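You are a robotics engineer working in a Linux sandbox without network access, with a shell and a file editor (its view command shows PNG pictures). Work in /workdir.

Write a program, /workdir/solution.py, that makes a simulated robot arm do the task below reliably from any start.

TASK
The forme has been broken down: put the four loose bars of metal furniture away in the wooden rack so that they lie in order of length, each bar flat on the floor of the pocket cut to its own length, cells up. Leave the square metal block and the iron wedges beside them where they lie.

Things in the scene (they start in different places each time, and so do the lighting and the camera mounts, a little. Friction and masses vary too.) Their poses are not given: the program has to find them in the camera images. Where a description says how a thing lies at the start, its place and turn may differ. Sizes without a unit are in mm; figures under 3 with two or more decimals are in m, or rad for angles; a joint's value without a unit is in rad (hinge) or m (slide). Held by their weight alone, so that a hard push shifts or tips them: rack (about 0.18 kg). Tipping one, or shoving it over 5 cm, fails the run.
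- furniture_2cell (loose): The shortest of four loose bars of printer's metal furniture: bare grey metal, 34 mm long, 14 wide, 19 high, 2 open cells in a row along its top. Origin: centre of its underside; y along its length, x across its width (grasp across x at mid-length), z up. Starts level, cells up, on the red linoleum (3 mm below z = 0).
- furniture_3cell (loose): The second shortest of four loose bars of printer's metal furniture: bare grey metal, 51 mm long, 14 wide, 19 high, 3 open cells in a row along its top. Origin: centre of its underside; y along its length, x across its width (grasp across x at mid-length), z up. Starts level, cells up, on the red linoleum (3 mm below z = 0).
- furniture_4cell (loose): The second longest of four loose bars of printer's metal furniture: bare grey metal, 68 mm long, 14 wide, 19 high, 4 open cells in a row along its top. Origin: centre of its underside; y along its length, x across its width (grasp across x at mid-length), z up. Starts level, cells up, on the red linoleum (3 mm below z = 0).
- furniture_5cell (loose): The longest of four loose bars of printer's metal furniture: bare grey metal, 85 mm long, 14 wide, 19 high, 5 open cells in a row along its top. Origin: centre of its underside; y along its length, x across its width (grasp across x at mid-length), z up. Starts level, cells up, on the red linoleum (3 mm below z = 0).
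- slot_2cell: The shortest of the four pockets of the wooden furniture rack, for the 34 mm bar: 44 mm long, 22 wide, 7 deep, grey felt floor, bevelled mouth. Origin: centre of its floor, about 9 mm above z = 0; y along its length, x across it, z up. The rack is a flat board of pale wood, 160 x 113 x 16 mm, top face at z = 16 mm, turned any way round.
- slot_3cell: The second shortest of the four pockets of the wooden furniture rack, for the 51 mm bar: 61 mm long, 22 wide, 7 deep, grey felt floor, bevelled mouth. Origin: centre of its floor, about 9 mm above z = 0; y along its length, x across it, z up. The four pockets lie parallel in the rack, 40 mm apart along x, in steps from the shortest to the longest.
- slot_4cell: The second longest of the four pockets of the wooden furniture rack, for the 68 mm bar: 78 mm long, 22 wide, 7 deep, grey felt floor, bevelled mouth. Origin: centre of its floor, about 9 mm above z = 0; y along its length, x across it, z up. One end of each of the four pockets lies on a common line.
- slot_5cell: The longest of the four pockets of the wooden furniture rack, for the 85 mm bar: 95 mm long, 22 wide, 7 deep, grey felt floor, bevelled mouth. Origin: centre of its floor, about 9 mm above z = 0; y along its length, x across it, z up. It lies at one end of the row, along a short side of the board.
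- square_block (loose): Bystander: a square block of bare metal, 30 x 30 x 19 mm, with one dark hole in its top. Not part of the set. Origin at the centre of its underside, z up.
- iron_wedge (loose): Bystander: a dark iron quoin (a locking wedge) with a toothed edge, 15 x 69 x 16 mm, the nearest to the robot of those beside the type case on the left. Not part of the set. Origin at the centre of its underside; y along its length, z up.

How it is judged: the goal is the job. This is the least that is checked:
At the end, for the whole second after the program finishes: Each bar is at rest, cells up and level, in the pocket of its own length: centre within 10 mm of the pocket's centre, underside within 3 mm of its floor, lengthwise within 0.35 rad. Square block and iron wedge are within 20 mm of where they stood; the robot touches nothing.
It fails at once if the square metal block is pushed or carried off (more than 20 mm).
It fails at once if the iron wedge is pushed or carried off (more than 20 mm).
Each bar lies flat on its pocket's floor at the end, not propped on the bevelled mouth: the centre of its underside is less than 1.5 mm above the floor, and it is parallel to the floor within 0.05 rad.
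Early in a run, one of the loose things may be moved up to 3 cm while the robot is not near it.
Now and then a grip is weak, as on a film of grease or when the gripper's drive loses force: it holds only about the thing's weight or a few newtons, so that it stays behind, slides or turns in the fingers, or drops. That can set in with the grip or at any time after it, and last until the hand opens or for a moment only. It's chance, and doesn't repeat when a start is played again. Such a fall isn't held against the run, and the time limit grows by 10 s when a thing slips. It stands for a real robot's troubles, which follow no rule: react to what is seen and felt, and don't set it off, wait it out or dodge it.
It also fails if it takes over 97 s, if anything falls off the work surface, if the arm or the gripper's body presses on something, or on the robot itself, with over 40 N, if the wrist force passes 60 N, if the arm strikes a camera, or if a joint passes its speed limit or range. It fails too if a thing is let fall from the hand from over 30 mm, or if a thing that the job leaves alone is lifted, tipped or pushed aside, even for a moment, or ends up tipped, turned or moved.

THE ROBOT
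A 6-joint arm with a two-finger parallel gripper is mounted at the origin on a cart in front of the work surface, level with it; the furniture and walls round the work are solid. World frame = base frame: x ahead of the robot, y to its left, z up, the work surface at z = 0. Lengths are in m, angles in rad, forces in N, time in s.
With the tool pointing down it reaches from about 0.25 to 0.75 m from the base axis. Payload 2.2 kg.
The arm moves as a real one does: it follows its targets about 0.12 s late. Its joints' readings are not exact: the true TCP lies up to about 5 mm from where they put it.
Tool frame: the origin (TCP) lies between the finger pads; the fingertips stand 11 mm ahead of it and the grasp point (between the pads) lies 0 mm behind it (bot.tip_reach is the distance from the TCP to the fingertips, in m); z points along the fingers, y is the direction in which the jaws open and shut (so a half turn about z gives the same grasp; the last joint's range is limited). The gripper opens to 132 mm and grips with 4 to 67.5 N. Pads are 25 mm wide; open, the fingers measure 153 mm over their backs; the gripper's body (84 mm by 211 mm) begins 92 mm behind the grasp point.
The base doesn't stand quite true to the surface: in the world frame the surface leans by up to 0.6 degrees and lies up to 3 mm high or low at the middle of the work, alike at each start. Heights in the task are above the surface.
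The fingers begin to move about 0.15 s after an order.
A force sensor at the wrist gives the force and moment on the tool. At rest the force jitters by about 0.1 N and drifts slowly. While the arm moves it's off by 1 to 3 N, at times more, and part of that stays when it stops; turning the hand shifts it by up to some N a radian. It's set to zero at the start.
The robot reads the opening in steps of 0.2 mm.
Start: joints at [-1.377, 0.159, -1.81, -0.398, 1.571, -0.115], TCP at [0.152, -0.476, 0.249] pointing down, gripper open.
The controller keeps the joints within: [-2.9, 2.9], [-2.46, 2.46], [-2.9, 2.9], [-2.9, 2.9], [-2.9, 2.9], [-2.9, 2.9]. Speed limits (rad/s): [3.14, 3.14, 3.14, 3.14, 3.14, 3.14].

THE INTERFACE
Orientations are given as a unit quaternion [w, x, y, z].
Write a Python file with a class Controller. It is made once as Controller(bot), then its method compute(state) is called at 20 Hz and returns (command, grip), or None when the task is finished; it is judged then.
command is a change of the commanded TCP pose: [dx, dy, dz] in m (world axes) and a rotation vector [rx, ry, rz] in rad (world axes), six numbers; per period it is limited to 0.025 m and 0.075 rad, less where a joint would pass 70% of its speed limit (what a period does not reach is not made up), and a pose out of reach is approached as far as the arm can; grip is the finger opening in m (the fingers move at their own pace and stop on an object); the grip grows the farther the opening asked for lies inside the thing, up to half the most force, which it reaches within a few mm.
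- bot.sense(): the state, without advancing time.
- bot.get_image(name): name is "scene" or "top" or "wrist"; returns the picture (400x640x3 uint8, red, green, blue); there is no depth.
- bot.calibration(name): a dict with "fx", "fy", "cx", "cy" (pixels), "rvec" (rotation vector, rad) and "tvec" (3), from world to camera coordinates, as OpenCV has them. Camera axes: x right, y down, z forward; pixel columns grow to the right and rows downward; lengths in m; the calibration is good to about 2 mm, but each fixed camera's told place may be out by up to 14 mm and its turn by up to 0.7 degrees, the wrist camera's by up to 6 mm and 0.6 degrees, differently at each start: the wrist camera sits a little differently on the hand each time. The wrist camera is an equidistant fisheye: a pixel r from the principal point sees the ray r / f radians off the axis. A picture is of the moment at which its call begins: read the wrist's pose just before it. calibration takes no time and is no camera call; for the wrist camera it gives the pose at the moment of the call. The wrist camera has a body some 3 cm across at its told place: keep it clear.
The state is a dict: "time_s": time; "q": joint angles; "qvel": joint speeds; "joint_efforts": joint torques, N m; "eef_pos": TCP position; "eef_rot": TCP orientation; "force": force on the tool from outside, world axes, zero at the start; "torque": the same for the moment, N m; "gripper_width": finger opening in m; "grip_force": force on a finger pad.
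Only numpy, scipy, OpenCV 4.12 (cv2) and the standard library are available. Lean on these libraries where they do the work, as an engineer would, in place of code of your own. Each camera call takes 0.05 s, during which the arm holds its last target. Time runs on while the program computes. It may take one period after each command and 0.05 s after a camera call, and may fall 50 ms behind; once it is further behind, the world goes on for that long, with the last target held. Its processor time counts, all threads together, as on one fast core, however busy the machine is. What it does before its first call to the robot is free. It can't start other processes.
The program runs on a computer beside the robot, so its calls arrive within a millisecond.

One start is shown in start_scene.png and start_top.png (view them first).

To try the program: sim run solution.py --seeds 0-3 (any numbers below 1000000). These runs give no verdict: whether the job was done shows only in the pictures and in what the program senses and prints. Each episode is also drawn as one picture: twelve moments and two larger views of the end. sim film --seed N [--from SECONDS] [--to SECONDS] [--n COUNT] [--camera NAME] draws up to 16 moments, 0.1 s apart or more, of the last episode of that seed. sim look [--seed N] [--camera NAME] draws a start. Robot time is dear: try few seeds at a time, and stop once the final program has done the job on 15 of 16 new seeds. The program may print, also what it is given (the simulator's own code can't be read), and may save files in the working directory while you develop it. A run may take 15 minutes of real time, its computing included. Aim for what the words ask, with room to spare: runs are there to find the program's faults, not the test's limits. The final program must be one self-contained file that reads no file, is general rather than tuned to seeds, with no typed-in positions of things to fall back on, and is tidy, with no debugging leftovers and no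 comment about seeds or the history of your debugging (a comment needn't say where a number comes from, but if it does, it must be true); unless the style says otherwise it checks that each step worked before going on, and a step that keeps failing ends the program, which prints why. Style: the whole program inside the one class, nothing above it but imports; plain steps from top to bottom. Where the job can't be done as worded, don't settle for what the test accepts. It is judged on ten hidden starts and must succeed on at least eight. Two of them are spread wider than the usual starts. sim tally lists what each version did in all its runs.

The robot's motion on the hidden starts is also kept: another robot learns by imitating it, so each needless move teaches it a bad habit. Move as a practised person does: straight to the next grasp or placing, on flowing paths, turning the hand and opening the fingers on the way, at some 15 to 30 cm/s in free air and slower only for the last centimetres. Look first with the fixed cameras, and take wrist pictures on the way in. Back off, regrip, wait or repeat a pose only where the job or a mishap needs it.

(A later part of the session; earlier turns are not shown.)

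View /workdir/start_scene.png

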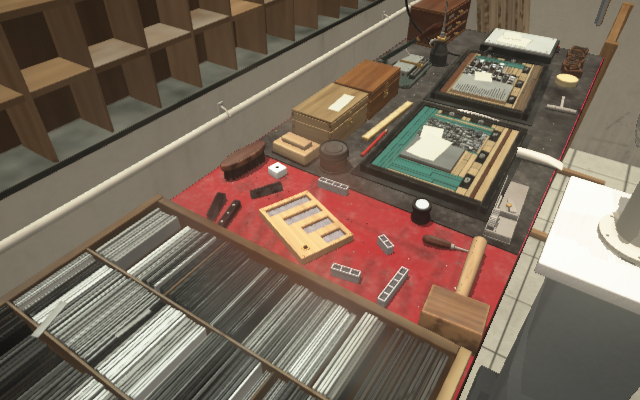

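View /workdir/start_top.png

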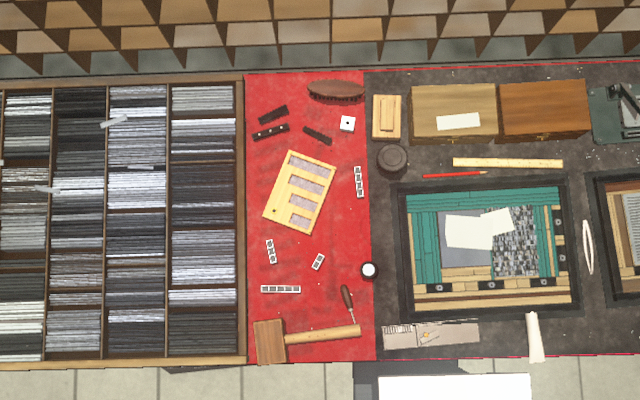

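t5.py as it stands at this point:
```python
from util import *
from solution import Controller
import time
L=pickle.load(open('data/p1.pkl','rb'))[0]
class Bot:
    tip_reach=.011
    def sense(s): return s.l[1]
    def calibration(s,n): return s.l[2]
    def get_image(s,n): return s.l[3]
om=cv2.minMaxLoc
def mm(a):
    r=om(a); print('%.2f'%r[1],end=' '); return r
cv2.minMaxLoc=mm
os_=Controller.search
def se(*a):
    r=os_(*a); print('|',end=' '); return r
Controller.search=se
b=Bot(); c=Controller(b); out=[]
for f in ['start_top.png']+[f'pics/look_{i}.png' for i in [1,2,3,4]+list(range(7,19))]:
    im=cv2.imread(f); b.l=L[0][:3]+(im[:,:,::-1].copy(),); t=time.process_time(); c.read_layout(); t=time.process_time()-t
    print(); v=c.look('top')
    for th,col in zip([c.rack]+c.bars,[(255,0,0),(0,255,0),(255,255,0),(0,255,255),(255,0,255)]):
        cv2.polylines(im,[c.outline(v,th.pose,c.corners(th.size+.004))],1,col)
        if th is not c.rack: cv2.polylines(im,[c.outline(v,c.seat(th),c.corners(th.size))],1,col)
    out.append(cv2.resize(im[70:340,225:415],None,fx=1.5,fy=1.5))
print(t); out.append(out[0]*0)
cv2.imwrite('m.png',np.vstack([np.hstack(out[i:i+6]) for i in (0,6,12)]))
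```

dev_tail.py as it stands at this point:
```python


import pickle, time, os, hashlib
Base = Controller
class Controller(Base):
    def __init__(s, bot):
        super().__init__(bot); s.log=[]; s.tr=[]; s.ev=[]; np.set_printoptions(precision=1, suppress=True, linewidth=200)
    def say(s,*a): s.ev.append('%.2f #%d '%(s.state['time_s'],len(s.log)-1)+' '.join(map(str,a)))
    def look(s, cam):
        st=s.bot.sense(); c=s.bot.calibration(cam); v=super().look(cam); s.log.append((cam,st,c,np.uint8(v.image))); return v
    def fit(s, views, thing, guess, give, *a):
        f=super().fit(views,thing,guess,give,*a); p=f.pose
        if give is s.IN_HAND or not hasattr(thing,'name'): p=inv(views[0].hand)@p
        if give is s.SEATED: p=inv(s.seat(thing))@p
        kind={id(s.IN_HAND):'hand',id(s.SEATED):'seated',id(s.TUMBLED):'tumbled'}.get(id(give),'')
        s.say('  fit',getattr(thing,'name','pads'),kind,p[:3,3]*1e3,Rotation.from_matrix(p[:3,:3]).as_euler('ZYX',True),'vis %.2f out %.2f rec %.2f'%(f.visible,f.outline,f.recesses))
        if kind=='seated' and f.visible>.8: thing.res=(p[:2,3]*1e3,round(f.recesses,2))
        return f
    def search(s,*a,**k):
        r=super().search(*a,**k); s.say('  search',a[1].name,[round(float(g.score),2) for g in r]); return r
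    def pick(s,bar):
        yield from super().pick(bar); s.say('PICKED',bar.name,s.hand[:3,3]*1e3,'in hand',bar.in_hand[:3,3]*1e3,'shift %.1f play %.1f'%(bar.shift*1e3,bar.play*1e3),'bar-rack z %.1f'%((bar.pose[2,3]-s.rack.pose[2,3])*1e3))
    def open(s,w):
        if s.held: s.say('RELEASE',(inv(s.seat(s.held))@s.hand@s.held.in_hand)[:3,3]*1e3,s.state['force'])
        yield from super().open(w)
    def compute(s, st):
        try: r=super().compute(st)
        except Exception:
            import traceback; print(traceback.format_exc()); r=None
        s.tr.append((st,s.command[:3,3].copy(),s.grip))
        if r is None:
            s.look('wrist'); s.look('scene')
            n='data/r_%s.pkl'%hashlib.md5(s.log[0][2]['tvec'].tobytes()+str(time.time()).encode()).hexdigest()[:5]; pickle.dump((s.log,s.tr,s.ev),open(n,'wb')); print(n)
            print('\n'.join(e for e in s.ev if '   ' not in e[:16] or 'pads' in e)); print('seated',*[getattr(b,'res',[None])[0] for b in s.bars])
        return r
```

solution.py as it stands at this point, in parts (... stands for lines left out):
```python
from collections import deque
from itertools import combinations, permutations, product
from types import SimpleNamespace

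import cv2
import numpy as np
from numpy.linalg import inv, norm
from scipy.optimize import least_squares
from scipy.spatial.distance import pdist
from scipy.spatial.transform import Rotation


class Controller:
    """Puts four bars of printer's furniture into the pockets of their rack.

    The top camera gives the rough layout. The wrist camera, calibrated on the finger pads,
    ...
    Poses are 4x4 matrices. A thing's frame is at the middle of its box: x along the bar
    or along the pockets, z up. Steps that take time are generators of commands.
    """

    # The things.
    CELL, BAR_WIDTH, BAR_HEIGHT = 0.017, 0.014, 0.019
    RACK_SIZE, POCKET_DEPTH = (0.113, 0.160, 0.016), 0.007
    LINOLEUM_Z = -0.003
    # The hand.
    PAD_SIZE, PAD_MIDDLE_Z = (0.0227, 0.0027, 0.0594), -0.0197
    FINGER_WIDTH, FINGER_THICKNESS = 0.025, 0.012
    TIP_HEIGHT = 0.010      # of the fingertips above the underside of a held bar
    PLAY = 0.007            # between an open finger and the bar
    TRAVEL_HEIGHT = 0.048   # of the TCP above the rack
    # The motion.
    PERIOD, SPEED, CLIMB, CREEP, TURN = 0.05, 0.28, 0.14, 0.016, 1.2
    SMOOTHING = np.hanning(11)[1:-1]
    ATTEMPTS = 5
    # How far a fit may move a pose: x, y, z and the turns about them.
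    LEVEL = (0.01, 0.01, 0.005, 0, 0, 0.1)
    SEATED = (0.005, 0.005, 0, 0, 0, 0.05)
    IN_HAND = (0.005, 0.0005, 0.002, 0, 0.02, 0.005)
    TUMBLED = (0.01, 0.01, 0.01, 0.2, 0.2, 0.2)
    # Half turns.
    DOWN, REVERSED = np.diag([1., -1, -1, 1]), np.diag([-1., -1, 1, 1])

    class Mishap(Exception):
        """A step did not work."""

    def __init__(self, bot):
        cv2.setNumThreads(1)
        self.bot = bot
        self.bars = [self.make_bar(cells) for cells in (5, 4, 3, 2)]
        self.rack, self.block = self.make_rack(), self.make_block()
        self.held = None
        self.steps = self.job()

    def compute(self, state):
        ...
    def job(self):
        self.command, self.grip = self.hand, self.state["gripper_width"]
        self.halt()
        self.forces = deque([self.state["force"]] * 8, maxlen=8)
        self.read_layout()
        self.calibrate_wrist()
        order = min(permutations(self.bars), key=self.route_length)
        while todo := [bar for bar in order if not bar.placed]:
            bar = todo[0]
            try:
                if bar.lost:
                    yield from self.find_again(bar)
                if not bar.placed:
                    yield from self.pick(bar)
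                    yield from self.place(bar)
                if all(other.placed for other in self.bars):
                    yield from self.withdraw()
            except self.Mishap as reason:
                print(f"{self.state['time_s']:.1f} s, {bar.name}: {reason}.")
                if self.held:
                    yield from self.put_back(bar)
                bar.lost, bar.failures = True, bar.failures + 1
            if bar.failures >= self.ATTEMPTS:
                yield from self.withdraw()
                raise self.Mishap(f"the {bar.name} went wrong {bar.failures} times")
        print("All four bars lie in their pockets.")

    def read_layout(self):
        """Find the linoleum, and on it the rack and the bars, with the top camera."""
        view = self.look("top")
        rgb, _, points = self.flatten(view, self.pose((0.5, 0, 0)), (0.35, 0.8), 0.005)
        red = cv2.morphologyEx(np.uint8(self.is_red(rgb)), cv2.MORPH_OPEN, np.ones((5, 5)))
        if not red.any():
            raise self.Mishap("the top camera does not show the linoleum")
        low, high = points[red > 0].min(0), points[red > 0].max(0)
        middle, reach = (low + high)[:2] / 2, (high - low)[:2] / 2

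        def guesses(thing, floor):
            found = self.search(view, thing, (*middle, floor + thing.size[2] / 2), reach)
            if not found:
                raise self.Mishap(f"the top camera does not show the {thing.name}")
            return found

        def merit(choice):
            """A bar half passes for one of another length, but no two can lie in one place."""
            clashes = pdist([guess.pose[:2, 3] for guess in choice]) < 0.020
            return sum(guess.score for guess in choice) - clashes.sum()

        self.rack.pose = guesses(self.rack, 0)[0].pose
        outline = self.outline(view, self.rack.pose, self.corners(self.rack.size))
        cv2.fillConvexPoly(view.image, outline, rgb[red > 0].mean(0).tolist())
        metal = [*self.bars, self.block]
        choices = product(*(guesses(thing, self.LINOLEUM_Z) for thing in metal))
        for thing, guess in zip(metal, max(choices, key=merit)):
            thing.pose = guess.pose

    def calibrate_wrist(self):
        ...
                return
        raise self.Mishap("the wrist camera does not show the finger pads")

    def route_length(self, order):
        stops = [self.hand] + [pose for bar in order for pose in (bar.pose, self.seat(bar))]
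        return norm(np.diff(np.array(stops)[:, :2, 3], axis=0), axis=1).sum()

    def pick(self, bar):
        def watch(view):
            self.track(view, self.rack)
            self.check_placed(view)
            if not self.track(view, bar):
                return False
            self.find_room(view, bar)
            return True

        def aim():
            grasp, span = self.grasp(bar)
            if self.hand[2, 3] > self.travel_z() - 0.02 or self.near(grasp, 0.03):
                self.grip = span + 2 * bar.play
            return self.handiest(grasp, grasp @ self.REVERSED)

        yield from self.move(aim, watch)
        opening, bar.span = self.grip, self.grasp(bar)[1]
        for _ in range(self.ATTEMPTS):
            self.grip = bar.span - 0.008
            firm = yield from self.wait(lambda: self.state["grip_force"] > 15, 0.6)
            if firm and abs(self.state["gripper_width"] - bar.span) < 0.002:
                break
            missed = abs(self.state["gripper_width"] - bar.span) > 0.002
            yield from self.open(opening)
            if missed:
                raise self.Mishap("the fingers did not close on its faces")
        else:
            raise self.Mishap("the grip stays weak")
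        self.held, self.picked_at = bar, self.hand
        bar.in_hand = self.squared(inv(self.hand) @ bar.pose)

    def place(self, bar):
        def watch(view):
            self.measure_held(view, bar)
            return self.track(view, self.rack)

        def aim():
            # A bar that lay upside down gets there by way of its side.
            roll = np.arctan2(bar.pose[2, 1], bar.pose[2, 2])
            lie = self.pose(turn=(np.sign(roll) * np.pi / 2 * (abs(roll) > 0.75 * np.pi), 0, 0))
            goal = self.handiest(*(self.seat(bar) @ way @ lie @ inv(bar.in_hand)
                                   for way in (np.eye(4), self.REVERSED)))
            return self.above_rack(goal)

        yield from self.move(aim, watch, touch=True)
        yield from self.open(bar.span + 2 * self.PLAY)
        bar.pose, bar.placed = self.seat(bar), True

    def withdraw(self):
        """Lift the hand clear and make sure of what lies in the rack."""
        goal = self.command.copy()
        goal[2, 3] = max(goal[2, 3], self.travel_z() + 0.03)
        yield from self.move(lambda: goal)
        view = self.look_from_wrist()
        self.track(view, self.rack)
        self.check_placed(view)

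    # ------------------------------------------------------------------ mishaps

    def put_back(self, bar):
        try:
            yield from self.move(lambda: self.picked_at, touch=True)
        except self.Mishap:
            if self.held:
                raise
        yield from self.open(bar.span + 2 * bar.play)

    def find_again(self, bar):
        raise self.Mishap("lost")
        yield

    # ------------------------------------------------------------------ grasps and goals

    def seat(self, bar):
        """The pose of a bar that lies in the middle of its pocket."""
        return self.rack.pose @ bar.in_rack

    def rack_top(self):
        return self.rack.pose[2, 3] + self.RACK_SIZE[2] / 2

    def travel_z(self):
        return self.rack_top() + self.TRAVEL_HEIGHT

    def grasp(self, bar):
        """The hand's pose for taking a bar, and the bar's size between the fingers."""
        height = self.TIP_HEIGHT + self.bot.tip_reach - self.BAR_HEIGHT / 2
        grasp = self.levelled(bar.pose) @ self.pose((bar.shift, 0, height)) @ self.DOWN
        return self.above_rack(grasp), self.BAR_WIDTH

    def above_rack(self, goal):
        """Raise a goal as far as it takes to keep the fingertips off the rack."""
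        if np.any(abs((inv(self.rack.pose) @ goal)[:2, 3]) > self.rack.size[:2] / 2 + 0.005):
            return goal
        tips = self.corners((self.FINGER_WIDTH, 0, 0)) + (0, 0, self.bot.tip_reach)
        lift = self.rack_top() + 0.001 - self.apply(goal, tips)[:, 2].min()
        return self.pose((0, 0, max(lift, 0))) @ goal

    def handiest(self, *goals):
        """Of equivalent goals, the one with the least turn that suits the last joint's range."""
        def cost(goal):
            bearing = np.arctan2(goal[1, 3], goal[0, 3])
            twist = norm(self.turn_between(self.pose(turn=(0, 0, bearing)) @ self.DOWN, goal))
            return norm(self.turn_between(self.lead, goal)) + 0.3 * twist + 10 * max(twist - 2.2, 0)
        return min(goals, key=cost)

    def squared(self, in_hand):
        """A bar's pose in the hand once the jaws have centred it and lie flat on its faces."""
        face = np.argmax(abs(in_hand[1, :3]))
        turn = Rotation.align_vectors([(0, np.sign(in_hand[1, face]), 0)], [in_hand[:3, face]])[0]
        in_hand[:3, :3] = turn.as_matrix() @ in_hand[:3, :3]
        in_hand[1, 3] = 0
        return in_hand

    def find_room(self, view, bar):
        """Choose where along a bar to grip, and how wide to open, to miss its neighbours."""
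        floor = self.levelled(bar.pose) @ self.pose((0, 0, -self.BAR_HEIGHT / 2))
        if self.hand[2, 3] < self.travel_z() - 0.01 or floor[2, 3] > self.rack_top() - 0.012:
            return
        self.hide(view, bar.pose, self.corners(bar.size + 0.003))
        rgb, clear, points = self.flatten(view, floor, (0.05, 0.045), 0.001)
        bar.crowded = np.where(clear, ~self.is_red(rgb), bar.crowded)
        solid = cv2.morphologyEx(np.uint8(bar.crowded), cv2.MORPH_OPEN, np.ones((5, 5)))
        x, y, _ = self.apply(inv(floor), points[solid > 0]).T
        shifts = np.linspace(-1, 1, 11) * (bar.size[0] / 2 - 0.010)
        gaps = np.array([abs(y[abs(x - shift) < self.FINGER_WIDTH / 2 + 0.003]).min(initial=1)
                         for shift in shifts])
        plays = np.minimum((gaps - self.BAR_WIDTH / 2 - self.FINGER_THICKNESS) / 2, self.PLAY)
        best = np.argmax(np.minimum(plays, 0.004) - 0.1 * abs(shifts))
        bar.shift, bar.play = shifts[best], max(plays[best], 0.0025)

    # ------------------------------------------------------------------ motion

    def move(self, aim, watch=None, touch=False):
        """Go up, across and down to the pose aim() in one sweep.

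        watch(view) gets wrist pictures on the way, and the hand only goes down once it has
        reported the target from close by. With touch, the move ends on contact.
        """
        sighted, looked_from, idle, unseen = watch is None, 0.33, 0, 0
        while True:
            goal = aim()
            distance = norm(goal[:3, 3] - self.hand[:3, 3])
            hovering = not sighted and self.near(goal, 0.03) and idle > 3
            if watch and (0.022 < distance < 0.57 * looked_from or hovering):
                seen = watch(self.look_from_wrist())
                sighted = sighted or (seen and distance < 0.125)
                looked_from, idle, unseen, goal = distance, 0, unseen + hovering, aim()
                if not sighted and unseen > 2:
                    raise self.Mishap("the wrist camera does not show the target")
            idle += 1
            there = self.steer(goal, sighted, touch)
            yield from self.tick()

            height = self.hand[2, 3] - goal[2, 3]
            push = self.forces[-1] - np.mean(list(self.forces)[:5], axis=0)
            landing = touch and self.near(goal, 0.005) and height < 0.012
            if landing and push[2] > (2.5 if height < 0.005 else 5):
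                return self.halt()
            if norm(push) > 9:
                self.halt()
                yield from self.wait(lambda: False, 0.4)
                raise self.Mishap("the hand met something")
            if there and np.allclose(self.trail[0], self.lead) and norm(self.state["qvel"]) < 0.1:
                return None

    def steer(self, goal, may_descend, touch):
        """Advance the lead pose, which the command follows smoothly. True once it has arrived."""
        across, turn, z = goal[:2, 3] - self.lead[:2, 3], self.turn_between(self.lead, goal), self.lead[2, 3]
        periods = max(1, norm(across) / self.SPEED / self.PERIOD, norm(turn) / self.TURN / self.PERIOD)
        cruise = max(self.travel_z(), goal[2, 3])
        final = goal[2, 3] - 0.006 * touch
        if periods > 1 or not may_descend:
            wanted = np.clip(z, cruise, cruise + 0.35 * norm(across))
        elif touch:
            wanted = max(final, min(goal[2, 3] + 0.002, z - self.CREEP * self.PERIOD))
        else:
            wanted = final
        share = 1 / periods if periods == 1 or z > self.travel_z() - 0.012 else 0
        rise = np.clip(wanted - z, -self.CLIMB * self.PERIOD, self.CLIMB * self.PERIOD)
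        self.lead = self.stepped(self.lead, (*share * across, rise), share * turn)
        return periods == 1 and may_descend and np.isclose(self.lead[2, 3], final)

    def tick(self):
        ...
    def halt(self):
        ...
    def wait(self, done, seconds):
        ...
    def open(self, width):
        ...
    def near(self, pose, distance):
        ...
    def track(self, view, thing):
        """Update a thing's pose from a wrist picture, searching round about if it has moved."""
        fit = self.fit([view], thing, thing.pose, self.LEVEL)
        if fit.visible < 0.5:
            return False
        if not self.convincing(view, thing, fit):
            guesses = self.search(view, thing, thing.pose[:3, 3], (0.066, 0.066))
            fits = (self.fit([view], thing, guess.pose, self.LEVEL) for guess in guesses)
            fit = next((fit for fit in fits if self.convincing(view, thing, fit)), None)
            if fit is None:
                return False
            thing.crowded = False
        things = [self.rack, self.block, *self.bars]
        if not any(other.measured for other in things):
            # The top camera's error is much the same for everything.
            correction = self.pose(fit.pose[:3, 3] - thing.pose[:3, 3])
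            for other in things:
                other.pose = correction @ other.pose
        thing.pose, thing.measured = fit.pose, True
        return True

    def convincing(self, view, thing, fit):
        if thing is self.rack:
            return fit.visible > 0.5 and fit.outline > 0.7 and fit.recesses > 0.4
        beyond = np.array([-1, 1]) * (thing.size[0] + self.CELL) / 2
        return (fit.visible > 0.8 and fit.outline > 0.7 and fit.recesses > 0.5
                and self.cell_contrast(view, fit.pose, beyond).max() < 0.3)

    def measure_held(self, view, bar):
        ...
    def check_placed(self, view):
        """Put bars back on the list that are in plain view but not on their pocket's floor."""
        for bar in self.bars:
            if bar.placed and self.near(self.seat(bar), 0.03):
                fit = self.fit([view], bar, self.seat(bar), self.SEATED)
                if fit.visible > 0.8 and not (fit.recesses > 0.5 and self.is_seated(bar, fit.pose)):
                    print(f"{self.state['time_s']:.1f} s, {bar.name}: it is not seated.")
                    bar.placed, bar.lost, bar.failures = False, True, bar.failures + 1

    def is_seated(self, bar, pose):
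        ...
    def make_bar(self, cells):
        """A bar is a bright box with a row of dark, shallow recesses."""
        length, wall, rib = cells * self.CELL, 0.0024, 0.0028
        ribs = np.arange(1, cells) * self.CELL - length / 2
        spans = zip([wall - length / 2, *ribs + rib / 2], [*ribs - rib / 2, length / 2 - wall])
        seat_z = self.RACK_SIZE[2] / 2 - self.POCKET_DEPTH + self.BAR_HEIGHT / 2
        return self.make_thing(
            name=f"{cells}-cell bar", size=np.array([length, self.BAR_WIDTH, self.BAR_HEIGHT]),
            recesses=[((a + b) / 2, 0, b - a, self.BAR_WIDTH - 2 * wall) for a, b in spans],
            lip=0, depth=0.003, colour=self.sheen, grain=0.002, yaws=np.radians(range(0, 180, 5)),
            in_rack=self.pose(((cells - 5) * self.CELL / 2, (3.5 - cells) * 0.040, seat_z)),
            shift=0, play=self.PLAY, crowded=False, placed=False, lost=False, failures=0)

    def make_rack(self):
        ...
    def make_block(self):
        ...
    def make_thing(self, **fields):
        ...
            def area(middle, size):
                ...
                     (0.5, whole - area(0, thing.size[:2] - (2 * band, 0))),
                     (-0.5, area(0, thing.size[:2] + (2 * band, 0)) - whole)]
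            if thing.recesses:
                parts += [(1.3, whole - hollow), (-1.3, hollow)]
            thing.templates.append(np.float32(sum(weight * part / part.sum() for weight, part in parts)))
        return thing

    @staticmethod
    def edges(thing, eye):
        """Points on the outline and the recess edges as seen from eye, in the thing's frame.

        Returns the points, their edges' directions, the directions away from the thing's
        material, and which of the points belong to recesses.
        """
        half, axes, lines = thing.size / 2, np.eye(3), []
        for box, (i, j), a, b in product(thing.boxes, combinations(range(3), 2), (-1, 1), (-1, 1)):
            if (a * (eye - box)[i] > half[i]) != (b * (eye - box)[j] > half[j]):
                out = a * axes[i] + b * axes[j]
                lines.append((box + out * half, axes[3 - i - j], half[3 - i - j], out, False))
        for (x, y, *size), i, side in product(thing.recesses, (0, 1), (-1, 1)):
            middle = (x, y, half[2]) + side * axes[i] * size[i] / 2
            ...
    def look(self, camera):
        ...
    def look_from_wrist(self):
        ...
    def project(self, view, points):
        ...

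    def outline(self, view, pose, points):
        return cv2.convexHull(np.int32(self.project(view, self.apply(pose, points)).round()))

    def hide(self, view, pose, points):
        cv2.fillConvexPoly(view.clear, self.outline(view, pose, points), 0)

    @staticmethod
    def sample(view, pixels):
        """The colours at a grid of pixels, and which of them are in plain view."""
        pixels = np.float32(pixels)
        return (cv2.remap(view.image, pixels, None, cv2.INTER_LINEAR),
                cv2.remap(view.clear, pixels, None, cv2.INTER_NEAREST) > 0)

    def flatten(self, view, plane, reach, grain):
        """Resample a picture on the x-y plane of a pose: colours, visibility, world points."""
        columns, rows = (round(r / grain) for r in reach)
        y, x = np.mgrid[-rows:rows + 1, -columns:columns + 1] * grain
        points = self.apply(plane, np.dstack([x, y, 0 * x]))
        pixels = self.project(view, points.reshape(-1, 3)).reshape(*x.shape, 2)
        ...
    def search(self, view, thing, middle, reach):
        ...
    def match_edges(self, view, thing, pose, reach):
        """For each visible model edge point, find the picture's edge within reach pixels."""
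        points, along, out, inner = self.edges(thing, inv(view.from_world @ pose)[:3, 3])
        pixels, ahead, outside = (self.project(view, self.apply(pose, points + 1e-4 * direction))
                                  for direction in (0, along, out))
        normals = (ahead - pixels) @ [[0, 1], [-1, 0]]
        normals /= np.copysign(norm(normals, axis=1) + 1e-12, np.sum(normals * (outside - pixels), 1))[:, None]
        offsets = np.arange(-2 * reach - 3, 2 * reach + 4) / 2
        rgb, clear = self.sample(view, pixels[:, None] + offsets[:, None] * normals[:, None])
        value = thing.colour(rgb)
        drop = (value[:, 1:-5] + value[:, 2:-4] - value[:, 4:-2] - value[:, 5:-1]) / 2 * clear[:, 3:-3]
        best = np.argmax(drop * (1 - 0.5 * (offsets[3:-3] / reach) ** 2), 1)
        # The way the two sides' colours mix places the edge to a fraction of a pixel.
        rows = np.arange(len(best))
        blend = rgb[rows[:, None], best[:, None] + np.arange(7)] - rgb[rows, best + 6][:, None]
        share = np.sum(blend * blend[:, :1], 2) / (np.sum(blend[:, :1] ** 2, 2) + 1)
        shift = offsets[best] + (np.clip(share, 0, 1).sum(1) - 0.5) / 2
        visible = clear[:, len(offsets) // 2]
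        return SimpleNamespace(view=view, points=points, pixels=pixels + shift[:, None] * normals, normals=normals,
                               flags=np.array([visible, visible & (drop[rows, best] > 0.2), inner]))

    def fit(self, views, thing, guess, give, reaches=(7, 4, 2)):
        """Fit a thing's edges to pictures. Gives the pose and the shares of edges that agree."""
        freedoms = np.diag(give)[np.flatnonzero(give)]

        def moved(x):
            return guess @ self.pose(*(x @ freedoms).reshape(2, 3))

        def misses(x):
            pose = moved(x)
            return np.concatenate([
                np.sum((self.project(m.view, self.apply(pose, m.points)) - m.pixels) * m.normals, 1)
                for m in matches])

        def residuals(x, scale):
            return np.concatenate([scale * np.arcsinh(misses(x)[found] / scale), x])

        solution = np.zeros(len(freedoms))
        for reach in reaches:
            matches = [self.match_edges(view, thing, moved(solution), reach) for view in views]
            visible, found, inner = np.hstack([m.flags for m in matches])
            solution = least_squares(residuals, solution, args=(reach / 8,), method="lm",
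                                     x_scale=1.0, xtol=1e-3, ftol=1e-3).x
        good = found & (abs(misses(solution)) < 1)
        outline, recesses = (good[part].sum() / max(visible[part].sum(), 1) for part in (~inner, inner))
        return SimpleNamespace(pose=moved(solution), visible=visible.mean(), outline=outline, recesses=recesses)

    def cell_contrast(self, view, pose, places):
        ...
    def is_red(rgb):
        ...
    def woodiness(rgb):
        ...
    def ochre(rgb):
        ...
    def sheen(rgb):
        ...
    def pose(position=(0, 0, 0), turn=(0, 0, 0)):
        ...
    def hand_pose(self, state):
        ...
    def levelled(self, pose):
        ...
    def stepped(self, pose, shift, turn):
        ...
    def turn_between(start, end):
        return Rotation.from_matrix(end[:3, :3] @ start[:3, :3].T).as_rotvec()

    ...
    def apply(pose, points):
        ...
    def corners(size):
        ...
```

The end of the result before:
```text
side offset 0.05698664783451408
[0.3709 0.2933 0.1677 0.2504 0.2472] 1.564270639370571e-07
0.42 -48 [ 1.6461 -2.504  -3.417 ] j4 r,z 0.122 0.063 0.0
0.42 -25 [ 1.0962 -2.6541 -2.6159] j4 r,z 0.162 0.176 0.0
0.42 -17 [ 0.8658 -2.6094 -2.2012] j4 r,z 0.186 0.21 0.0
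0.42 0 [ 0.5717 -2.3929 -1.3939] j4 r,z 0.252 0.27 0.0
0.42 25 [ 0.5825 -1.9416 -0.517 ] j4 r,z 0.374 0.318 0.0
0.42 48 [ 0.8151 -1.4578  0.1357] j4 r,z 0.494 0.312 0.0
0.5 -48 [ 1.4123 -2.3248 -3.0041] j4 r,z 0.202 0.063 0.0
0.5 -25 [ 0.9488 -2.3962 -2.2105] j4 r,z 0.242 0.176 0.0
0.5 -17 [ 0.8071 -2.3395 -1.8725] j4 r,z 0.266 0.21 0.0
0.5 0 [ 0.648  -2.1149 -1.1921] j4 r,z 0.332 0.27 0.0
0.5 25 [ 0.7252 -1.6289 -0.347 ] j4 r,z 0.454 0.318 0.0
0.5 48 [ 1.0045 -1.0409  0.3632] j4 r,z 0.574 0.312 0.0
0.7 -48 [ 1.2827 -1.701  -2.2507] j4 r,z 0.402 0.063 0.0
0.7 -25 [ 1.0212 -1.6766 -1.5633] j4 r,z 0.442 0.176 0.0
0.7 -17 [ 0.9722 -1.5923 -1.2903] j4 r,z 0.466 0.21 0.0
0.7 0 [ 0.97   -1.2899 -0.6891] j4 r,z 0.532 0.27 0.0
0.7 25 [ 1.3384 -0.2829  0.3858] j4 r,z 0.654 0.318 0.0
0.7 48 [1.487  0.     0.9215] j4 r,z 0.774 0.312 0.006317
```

```bash
cd /workdir; cat > ed.py <<'E'
import re
class Ed:
    def __init__(s,f='solution.py'): s.f=f; s.s=open(f).read()
    def rep(s,a,b):
        assert s.s.count(a)==1,(s.s.count(a),a); s.s=s.s.replace(a,b)
    def fn(s,name,new):
        m=re.search(r'^    def %s\(.*?(?=^    (?:def |@|# ---)|\Z)'%name,s.s,re.S|re.M); assert m,name
        s.s=s.s[:m.start()]+(new.strip('\n')+'\n\n' if new else '')+s.s[m.end():]
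    def save(s): open(s.f,'w').write(s.s)
E
python3 - <<'E'
from ed import Ed
e=Ed()
e.rep("from scipy.spatial.distance import pdist\n","")
e.rep("    LINOLEUM_Z = -0.003\n","    LINOLEUM_Z = -0.003\n    MAX_X = 0.736           # the gripper's body stays short of this, clear of the wall shelf\n")
e.rep("    TIP_HEIGHT =","""    BODY = np.array([(x, side * y, z) for side in (-1, 1) for x, y, z in  # top corners, cameras
                     [(0.025, 0.106, -0.21), (-0.025, 0.106, -0.21), (0.097, 0.02, -0.19), (-0.06, 0.03, -0.15)]])
    TIP_HEIGHT =""")
e.rep("    # The motion.\n","    LEAN_TO_TAKE, LEAN_TO_LAY = np.radians([25, 48])  # either side of upright, to turn a bar over\n    # The motion.\n")
e.rep("    IN_HAND = (0.005, 0.0005, 0.002, 0, 0.02, 0.005)\n","    IN_HAND = (0.004, 0.004, 0.002, 0.01, 0.02, 0.01)\n    TILTED = (0.005, 0.005, 0.005, 0.005, 0.005, 0.005)\n")
e.fn("read_layout",'''
    def read_layout(self):
        """Find the linoleum, and on it the rack, the block and the bars, with the top camera."""
        view = self.look("top")
        rgb, _, points = self.flatten(view, self.pose((0.5, 0, 0)), (0.35, 0.8), 0.005)
        red = cv2.morphologyEx(np.uint8(self.is_red(rgb)), cv2.MORPH_OPEN, np.ones((5, 5))) > 0
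        if not red.any():
            raise self.Mishap("the top camera does not show the linoleum")
        low, high = points[red].min(0), points[red].max(0)
        middle, reach = (low + high)[:2] / 2, (high - low)[:2] / 2
        # Each thing found is painted out, so that a long bar's end cannot pass for a short bar.
        rest = deepcopy(view)
        for thing in (self.rack, self.block, *self.bars):
            floor, colour = (0, self.woodiness) if thing is self.rack else (self.LINOLEUM_Z, self.metal)
            guesses = self.search(rest, thing, (*middle, floor + thing.size[2] / 2), reach, colour)
            if not guesses:
                raise self.Mishap(f"the top camera does not show the {thing.name}")
            thing.pose = guesses[0]
            outline = self.outline(view, thing.pose, self.corners(thing.size + 0.004))
            cv2.fillConvexPoly(rest.image, outline, rgb[red].mean(0).tolist())
        for bar in self.bars:
            self.find_room(deepcopy(view), bar)
''')
e.rep("from itertools","from copy import deepcopy\nfrom itertools")
e.fn("pick",'''
    def pick(self, bar):
        def watch(view):
            self.track(view, self.rack)
            self.check_placed(view)
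            seen = self.track(view, bar)
            if seen and self.hand[2, 3] > self.travel_z() - 0.01:
                self.find_room(view, bar)
                self.plan_grasp(bar)
            return seen

        def aim():
            grasp = self.levelled(bar.pose) @ bar.grasp
            if self.hand[2, 3] > self.travel_z() - 0.02 or self.near(grasp, 0.03):
                self.grip = bar.opening
            return grasp

        self.plan_grasp(bar)
        yield from self.move(aim, watch)
        for _ in range(self.ATTEMPTS):
            self.grip = bar.span - 0.008
            firm = yield from self.wait(lambda: self.state["grip_force"] > 15 and self.holds(bar), 0.6)
            if firm:
                self.held, self.picked_at = bar, self.hand
                bar.in_hand = self.squared(inv(self.hand) @ bar.pose)
                return
            missed = not self.holds(bar)
            yield from self.open(bar.opening)
            if missed:
                raise self.Mishap("the fingers did not close on its faces")
            self.report(bar, "the grip was weak")
        raise self.Mishap("the grip stays weak")
''')
e.fn("place",'''
    def place(self, bar):
        def watch(view):
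            self.measure_held(view, bar)
            return self.track(view, self.rack)

        def aim():
            goals = [self.seat(bar) @ way @ bar.lie @ inv(bar.in_hand) for way in (np.eye(4), self.REVERSED)]
            goal = goals[np.argmin(self.awkwardness(np.array(goals)))]
            tips = self.apply(goal, self.corners((self.FINGER_WIDTH, bar.span, 0)) + (0, 0, self.bot.tip_reach))
            return self.pose((0, 0, max(self.rack_top() - tips[:, 2].min(), 0))) @ goal

        yield from self.move(aim, watch, touch=True)
        yield from self.open(bar.span + 2 * self.PLAY)
        bar.pose, bar.placed = self.seat(bar), True
''')
e.rep('''                print(f"{self.state['time_s']:.1f} s, {bar.name}: {reason}.")\n''','''                self.report(bar, reason)\n''')
e.rep('''                bar.lost, bar.failures = True, bar.failures + 1
            if''','''                left_behind = self.picked_at is not None and self.near(self.picked_at, 0.005)
                bar.lost, bar.failures, self.picked_at = not left_behind, bar.failures + 1, None
            if''')
e.rep("        self.held = None\n        self.steps","        self.held = self.picked_at = None\n        self.steps")
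e.rep('''print(f"{self.state['time_s']:.1f} s, {bar.name}: it is not seated.")''','self.report(bar, "it is not seated")')
e.rep("    def put_back(",'''    def report(self, bar, trouble):
        print(f"{self.state['time_s']:.1f} s, {bar.name}: {trouble}.")

    def put_back(''')
e.rep("self.open(bar.span + 2 * bar.play)","self.open(bar.opening)")
e.fn("find_again",'''
    def find_again(self, bar):
        """Look for a bar from above and, unless it plainly stands level, from its side too."""
        above = self.levelled(self.lead)
        above[:3, 3] = bar.pose[:3, 3]
        views = [(yield from self.look_from([above @ self.pose((-0.05, 0, 0))]))]
        self.track(views[0], self.rack)
        pose = self.identify(views, bar)
        if pose[2, 2] < np.cos(0.1) and not self.is_seated(bar, pose):
            sides = [self.levelled(pose) @ way @ self.pose((-0.05, y, 0))
                     for way in (np.eye(4), self.REVERSED) for y in (-0.2, 0.2)]
            views.append((yield from self.look_from(sides)))
            pose = self.identify(views, bar)
        bar.pose = self.levelled(pose) if pose[2, 2] > np.cos(0.1) else pose
        bar.lost, bar.crowded, bar.placed = False, False, self.is_seated(bar, bar.pose)
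        self.find_room(views[0], bar)
        self.check_placed(views[0])

    def look_from(self, places):
        """Take a wrist picture from above the handiest of some places."""
        goals = np.array(places) @ self.DOWN
        goals[:, 2, 3] = self.travel_z() + 0.01
        radii = norm(goals[:, :2, 3], axis=1)
        out_of_reach = abs(radii - np.clip(radii, 0.33, 0.68))
        goals[:, :2, 3] *= (np.clip(radii, 0.33, 0.68) / radii)[:, None]
        goal = goals[np.argmin(self.awkwardness(goals) + 30 * (out_of_reach + self.overreach(goals)))]
        yield from self.move(lambda: goal)
        return self.look_from_wrist()

    def identify(self, views, bar):
        """The pose that best explains the pictures, however the bar may have tumbled."""
        def is_another(pose):
            return any(norm(offset[1:3, 0]) < 0.3 and np.all(abs(offset[:2, 3]) < other.size[:2] / 2)
                       for other in self.bars if other is not bar and not other.lost
                       for offset in [inv(self.seat(other) if other.placed else other.pose) @ pose])

        guesses = [guess for on_rack, floor in enumerate(self.rack_top() - np.array([0.019, 0.004]))
                   for guess in self.search(views[0], bar, (*bar.pose[:2, 3], floor + 0.008), (0.12, 0.12), count=6)
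                   if self.over_rack(guess) == on_rack and not is_another(guess)]
        fits = [self.fit(views, bar, guess @ self.pose(turn=(roll, 0, 0)), self.TUMBLED, (9, 6, 3, 2))
                for guess in guesses for roll in np.radians([0, -30, 30, -90, 90, 180])]
        fits = [fit for fit in fits if fit.visible > 0.7 and fit.outline > 0.5 and fit.ends > 0.3
                and -0.018 < fit.pose[2, 3] - self.rack_top() < 0.028 and not is_another(fit.pose)]
        if not fits:
            raise self.Mishap("it is not to be seen where it was lost")
        return max(fits, key=lambda fit: fit.outline + 0.5 * fit.ends + np.nan_to_num(fit.recesses - 0.3)).pose
''')
e.fn("grasp",'''
    def over_rack(self, pose):
        return np.all(abs((inv(self.rack.pose) @ pose)[:2, 3]) < self.rack.size[:2] / 2)

    def plan_grasp(self, bar):
        """Choose the grasp, in the bar's levelled frame, and how the bar is to lie at release.

        The plain grasp is upright and across the middle. Near the wall shelf or a neighbour the
        hand may lean, grip off the middle or take the bar by its ends. A tumbled bar is taken by
        its ends with the hand leaning to the cells' side, and laid with it leaning the other way.
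        """
        level = self.levelled(bar.pose)
        cells = (inv(level) @ bar.pose)[:3, 2]
        tumbled = cells[2] < 0.7
        # The fingertips' lowest corner has to miss what the bar lies on, and later the rack.
        underside = -(abs(cells[2]) * self.BAR_HEIGHT + abs(cells[1]) * self.BAR_WIDTH) / 2
        lowest = underside + 0.003 if tumbled else self.TIP_HEIGHT - self.BAR_HEIGHT / 2
        if self.over_rack(level):
            lowest = max(lowest, self.rack_top() + 0.0015 - level[2, 3])
        leans = [-self.LEAN_TO_TAKE, self.LEAN_TO_TAKE] if tumbled else np.linspace(-0.3, 0.3, 13)
        rows = [(by_ends, (by_ends / 2 + flip) * np.pi, shift, play, lean, cant)
                for by_ends, shift, play in bar.room if by_ends or not tumbled
                for flip, lean, cant in product((0, 1), leans, (-0.12, -0.06, -0.03, 0, 0.03, 0.06, 0.12))]
        by_ends, yaw, shift, play, lean, cant = np.array(rows).T
        grasps = np.tile(np.eye(4), (len(rows), 1, 1))
        grasps[:, :3, :3] = Rotation.from_euler("ZYX", np.c_[yaw, lean, cant + np.pi]).as_matrix()
        side = -np.sign(grasps[:, 1, 2]) * tumbled
        height = lowest + (1 if tumbled else 0.5) * abs(np.sin(lean)) * self.FINGER_WIDTH / 2
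        aside = side * np.interp(height, (0.003, 0.007), (0.005, -0.001))
        grasps[:, :3, 3] = np.c_[shift, aside, height] - self.bot.tip_reach * grasps[:, :3, 2]
        best = np.argmin(abs(lean) + 4 * abs(cant) + 0.5 * by_ends + 12 * abs(shift)
                         + 150 * np.maximum(0.003 - play, 0) + 100 * (side * cells[1] < -0.4)
                         + 200 * self.overreach(level @ grasps) + 0.2 * self.awkwardness(level @ grasps))
        bar.grasp, bar.span = grasps[best], bar.size[0 if by_ends[best] else 1]
        bar.opening = bar.span + 2 * np.clip(play[best], 0.0025, self.PLAY)
        turn_over = self.pose(turn=(side[best] * (self.LEAN_TO_TAKE + self.LEAN_TO_LAY), 0, 0))
        bar.lie = turn_over @ inv(level) @ bar.pose if tumbled else np.eye(4)
''')
e.fn("above_rack",'''
    def overreach(self, poses):
        """How far the gripper's body would go past its limit, for one hand pose or many."""
        return np.maximum((poses[..., 0, :3] @ self.BODY.T).max(-1) + poses[..., 0, 3] - self.MAX_X, 0)
''')
e.fn("handiest",'''
    def awkwardness(self, goals):
        """Cost of hand poses: the turn to get there, the last joint's twist, a lean to the base."""
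        outward = goals[:, :2, 3] / norm(goals[:, :2, 3], axis=1, keepdims=True)
        heading = goals[:, :2, 0] / norm(goals[:, :2, 0], axis=1, keepdims=True)
        twist = np.arccos(np.clip(np.sum(outward * heading, 1), -1, 1))
        inward = np.sum(outward * goals[:, :2, 2], 1)
        turn = norm(self.turn_between(self.lead, goals), axis=1)
        return turn + 0.3 * twist + 10 * np.maximum(twist - 2.2, 0) + 40 * np.maximum(inward - 0.3, 0)

    def holds(self, bar):
        return abs(self.state["gripper_width"] - bar.span) < 0.0025
''')
e.rep("end[:3, :3] @ start","end[..., :3, :3] @ start")
e.fn("find_room",'''
    def find_room(self, view, bar):
        """List the ways to grip a bar: by its ends or not, how far off its middle, the fingers' play."""
        floor = self.levelled(bar.pose) @ self.pose((0, 0, -self.BAR_HEIGHT / 2))
        if self.over_rack(floor):
            bar.room = [(False, 0, self.PLAY), (True, 0, self.PLAY)]
            return
        self.hide(view, bar.pose, self.corners(bar.size + 0.004))
        rgb, clear, points = self.flatten(view, floor, (0.08, 0.045), 0.001)
        bar.crowded = np.where(clear, ~self.is_red(rgb), bar.crowded)
        solid = cv2.morphologyEx(np.uint8(bar.crowded), cv2.MORPH_OPEN, np.ones((7, 7)))
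        x, y, _ = self.apply(inv(floor), points[solid > 0]).T

        def play(sideways, outward, span):
            gap = abs(outward[abs(sideways) < self.FINGER_WIDTH / 2 + 0.004]).min(initial=1) - span / 2
            return (gap - self.FINGER_THICKNESS) / 2

        shifts = np.linspace(-1, 1, 7) * (bar.size[0] / 2 - 0.010)
        bar.room = [(False, shift, play(x - shift, y, bar.size[1])) for shift in shifts]
        bar.room.append((True, 0, play(y, x, bar.size[0])))
''')
e.rep('''        across, turn, z = goal''','''        goal = self.pose((-self.overreach(goal), 0, 0)) @ goal
        across, turn, z = goal''')
e.rep('''share * turn)
        return''','''share * turn)
        self.lead[0, 3] -= self.overreach(self.lead)
        return''')
e.rep("self.near(goal, 0.03) and idle > 3","self.near(self.lead, 0.03) and idle > 3 and there_about")
e.rep(" and there_about"," and self.near(goal, 0.06)")
e.rep("landing = touch and self.near(goal, 0.005) and height < 0.012","landing = self.near(goal, 0.005) and height < (0.012 if touch else 0.003) and height > -0.008")
e.rep("push[2] > (2.5 if height < 0.005 else 5)","push[2] > (2.5 if touch and height < 0.005 else 5)")
e.rep('''        fit = self.fit([view], thing, thing.pose, self.LEVEL)
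''','''        level = np.isclose(thing.pose[2, 2], 1)
        fit = self.fit([view], thing, thing.pose, self.LEVEL if level else self.TILTED)
''')
e.rep("guess.pose, self.LEVEL","guess, self.LEVEL")
e.rep("(0.066, 0.066))","(0.066, 0.066)) if level else []")
e.rep('''fit.visible > 0.8 and fit.outline > 0.7 and fit.recesses > 0.5
''','''fit.visible > 0.75 and fit.outline > 0.55 and fit.ends > 0.4
                and (fit.recesses > 0.5 or fit.pose[2, 2] < 0.7)
''')
e.rep("shift=0, play=self.PLAY, crowded","crowded")
e.fn("search",'''
    def search(self, view, thing, middle, reach, colour=None, count=4):
        """The likeliest level poses of a thing within reach of a point, best first."""
        radius, top = len(thing.templates[0]) // 2, np.array([0, 0, thing.size[2] / 2])
        reach = np.add(reach, radius * thing.grain)
        rgb, clear, points = self.flatten(view, self.pose(middle + top), reach, thing.grain)
        patch = (colour or thing.colour)(rgb)
        scores = np.array([cv2.matchTemplate(patch, template, cv2.TM_CCORR) for template in thing.templates])
        best, guesses = scores.max(0) * clear[radius:-radius, radius:-radius], []
        while len(guesses) < count and best.max() > 0.2:
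            column, row = cv2.minMaxLoc(best)[3]
            yaw = thing.yaws[scores[:, row, column].argmax()]
            guesses.append(self.pose(points[row + radius, column + radius] - top, (0, 0, yaw)))
            cv2.circle(best, (column, row), 6, 0, -1)
        return guesses
''')
e.rep('''        return SimpleNamespace(view=view, points=points, pixels=pixels + shift[:, None] * normals, normals=normals,
                               flags=np.array([visible, visible & (drop[rows, best] > 0.2), inner]))''',
'''        ends = [side * points[:, 0] > thing.size[0] / 2 - 0.013 for side in (-1, 1)]
        return SimpleNamespace(view=view, points=points, pixels=pixels + shift[:, None] * normals, normals=normals,
                               flags=np.array([visible, visible & (drop[rows, best] > 0.2), inner, *ends]))''')
e.rep("visible, found, inner = np","visible, found, inner, *ends = np")
e.rep('''        outline, recesses = (good[part].sum() / max(visible[part].sum(), 1) for part in (~inner, inner))
        return SimpleNamespace(pose=moved(solution), visible=visible.mean(), outline=outline, recesses=recesses)''',
'''        outline, recesses, *ends = (good[part].sum() / max(visible[part].sum(), 1) for part in (~inner, inner, *ends))
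        return SimpleNamespace(pose=moved(solution), visible=visible.mean(), outline=outline, ends=min(ends),
                               recesses=recesses if inner.any() else np.nan)''')
e.rep('''    @staticmethod
    def sheen(''','''    @staticmethod
    def metal(rgb):
        """One on lit metal, nought on the linoleum and on dark iron."""
        grey = rgb.min(-1) / (rgb.max(-1) + 5)
        return np.clip((grey - 0.5) / 0.2, 0, 1) * np.clip((rgb[..., 2] - 45) / 50, 0, 1)

    @staticmethod
    def sheen(''')
e.save()
e=Ed('dev_tail.py')
e.rep("[round(float(g.score),2) for g in r]","len(r)")
e.rep("'shift %.1f play %.1f'%(bar.shift*1e3,bar.play*1e3)","'open %.0f'%(bar.opening*1e3),Rotation.from_matrix((bar.grasp@s.DOWN)[:3,:3]).as_euler('ZYX',True)")
e.rep("rec %.2f'%(f.visible,f.outline,f.recesses)","rec %.2f ends %.2f'%(f.visible,f.outline,f.recesses,f.ends)")
e.save()
E
OMP_NUM_THREADS=1 python3 t5.py
cat solution.py dev_tail.py > dev.py; sim run dev.py --seeds 0
```

View /workdir/m.png

```text
1.77 1.09 0.90 0.71 | 0.63 0.63 0.47 0.43 | 0.82 0.51 0.51 0.48 | 0.78 0.50 0.48 0.48 | 0.72 0.51 0.49 0.47 | 0.75 0.49 0.47 0.46 | 
1.84 1.19 0.92 0.74 | 0.73 0.48 0.46 0.45 | 0.61 0.51 0.47 0.47 | 0.68 0.50 0.49 0.48 | 0.71 0.49 0.48 0.47 | 0.74 0.50 0.48 0.47 | 
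1.34 0.98 0.81 0.60 | 0.72 0.50 0.40 0.40 | 0.83 0.49 0.46 0.44 | 0.65 0.49 0.47 0.40 | 0.71 0.46 0.45 0.38 | 0.70 0.50 0.46 0.33 | 
1.81 1.18 0.99 0.79 | 0.72 0.49 0.41 0.41 | 0.71 0.48 0.48 0.46 | 0.76 0.53 0.49 0.42 | 0.76 0.46 0.45 0.37 | 0.71 0.49 0.41 0.37 | 
1.66 1.15 0.85 0.77 | 0.64 0.49 0.43 0.42 | 0.70 0.51 0.48 0.44 | 0.77 0.46 0.46 0.44 | 0.73 0.47 0.45 0.37 | 0.75 0.44 0.40 0.37 | 
1.48 1.09 0.86 0.75 | 0.67 0.46 0.42 0.42 | 0.69 0.53 0.53 0.45 | 0.76 0.48 0.47 0.44 | 0.67 0.49 0.45 0.41 | 0.75 0.46 0.38 0.35 | 
1.42 0.96 0.75 0.73 | 0.73 0.48 0.41 0.40 | 0.69 0.49 0.47 0.44 | 0.74 0.47 0.45 0.44 | 0.73 0.45 0.43 0.42 | 0.83 0.45 0.40 0.39 | 
1.49 0.94 0.84 0.81 | 0.66 0.47 0.45 0.40 | 0.66 0.52 0.51 0.44 | 0.73 0.47 0.46 0.43 | 0.72 0.48 0.48 0.41 | 0.70 0.46 0.42 0.41 | 
1.74 1.17 0.99 0.74 | 0.64 0.47 0.41 0.40 | 0.63 0.57 0.57 0.47 | 0.80 0.51 0.46 0.43 | 0.72 0.47 0.44 0.39 | 0.67 0.48 0.41 0.39 | 
1.52 1.02 0.91 0.68 | 0.77 0.44 0.43 0.42 | 0.80 0.47 0.47 0.47 | 0.76 0.47 0.46 0.44 | 0.67 0.48 0.47 0.44 | 0.70 0.49 0.47 0.46 | 
1.74 1.17 0.88 0.77 | 0.68 0.46 0.42 0.42 | 0.73 0.49 0.48 0.45 | 0.70 0.50 0.47 0.45 | 0.76 0.49 0.47 0.45 | 0.74 0.48 0.46 0.44 | 
1.78 1.08 0.97 0.76 | 0.68 0.47 0.43 0.43 | 0.68 0.49 0.46 0.40 | 0.68 0.43 0.43 0.41 | 0.72 0.46 0.45 0.39 | 0.73 0.44 0.41 0.40 | 
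1.70 1.19 0.89 0.74 | 0.63 0.46 0.41 0.41 | 0.74 0.58 0.50 0.47 | 0.74 0.50 0.49 0.46 | 0.70 0.50 0.49 0.48 | 0.74 0.42 0.41 0.39 | 
1.82 1.08 0.92 0.79 | 0.69 0.46 0.43 0.42 | 0.70 0.49 0.45 0.43 | 0.72 0.47 0.46 0.43 | 0.69 0.49 0.47 0.43 | 0.77 0.45 0.45 0.45 | 
1.72 1.10 0.99 0.69 | 0.62 0.49 0.43 0.42 | 0.62 0.50 0.48 0.48 | 0.74 0.52 0.51 0.41 | 0.73 0.43 0.43 0.36 | 0.66 0.43 0.41 0.36 | 
1.78 1.27 0.98 0.71 | 0.64 0.44 0.41 0.41 | 0.72 0.46 0.45 0.44 | 0.63 0.50 0.47 0.43 | 0.73 0.49 0.45 0.39 | 0.70 0.45 0.41 0.37 | 
1.32 0.91 0.77 0.71 | 0.65 0.60 0.51 0.41 | 0.63 0.48 0.46 0.45 | 0.72 0.48 0.48 0.47 | 0.69 0.44 0.43 0.42 | 0.67 0.47 0.44 0.43 | 
0.15416985699999985
seed 0: ran (33.99 s, 1.24 s of it while the program computed)
  peaks (forces smoothed over 0.04 s; joint_speed as a share of its limit): {'wrist_N': 8.41, 'joint_speed': 0.31}
  printed:
    6.9 s, 5-cell bar: the wrist camera does not show the target.
    9.7 s, 5-cell bar: the wrist camera does not show the target.
    19.6 s, 3-cell bar: the wrist camera does not show the target.
    22.4 s, 3-cell bar: the wrist camera does not show the target.
    25.5 s, 3-cell bar: it slipped from the fingers.
    29.1 s, 3-cell bar: the wrist camera does not show the target.
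    31.8 s, 3-cell bar: the wrist camera does not show the target.
    Giving up: the 3-cell bar went wrong 5 times.
    data/r_1eb0a.pkl
    0.00 #1   fit pads  [-2.7  3.2 -3.7] [-0.1 -0.1  0.3] vis 1.00 out 0.99 rec nan ends 0.99
    4.58 #5 PICKED 5-cell bar [658.8 214.2  15.7] in hand [-0.5  0.  14. ] open 28 [  0.  -14.3  -0. ] bar-rack z -3.0
    8.75 #11 RELEASE [ 30.8 258.6 -13.5] [-0.6 -1.3  2. ]
    12.18 #17 PICKED 5-cell bar [660.3 213.9  16.8] in hand [-1.1  0.  14.7] open 28 [  0.  -14.3  -0. ] bar-rack z -2.7
    14.88 #21 RELEASE [0.1 1.1 0.9] [-1.9 -1.5  2.8]
    17.44 #24 PICKED 3-cell bar [338.9 368.8  15.6] in hand [ 0.3  0.  12.8] open 28 [ 0.  0. -0.] bar-rack z -0.1
    21.44 #30 RELEASE [-138.3 -106.3  -10.7] [-0.7 -2.9  9.1]
    24.99 #36 PICKED 3-cell bar [342.4 368.6  15.2] in hand [ 0.8  0.  13. ] open 28 [ 0.  0. -0.] bar-rack z -0.7
    26.94 #40 PICKED 3-cell bar [339.5 366.3  15.6] in hand [ 0.4  0.  12.9] open 28 [ 0.  0. -0.] bar-rack z -0.2
    30.89 #46 RELEASE [-135.9 -106.1  -10.8] [-0.8 -3.   8.9]
    seated None None None None
seed 0 drawn, picture: /workdir/pics/film_6_0.png
1 run
```

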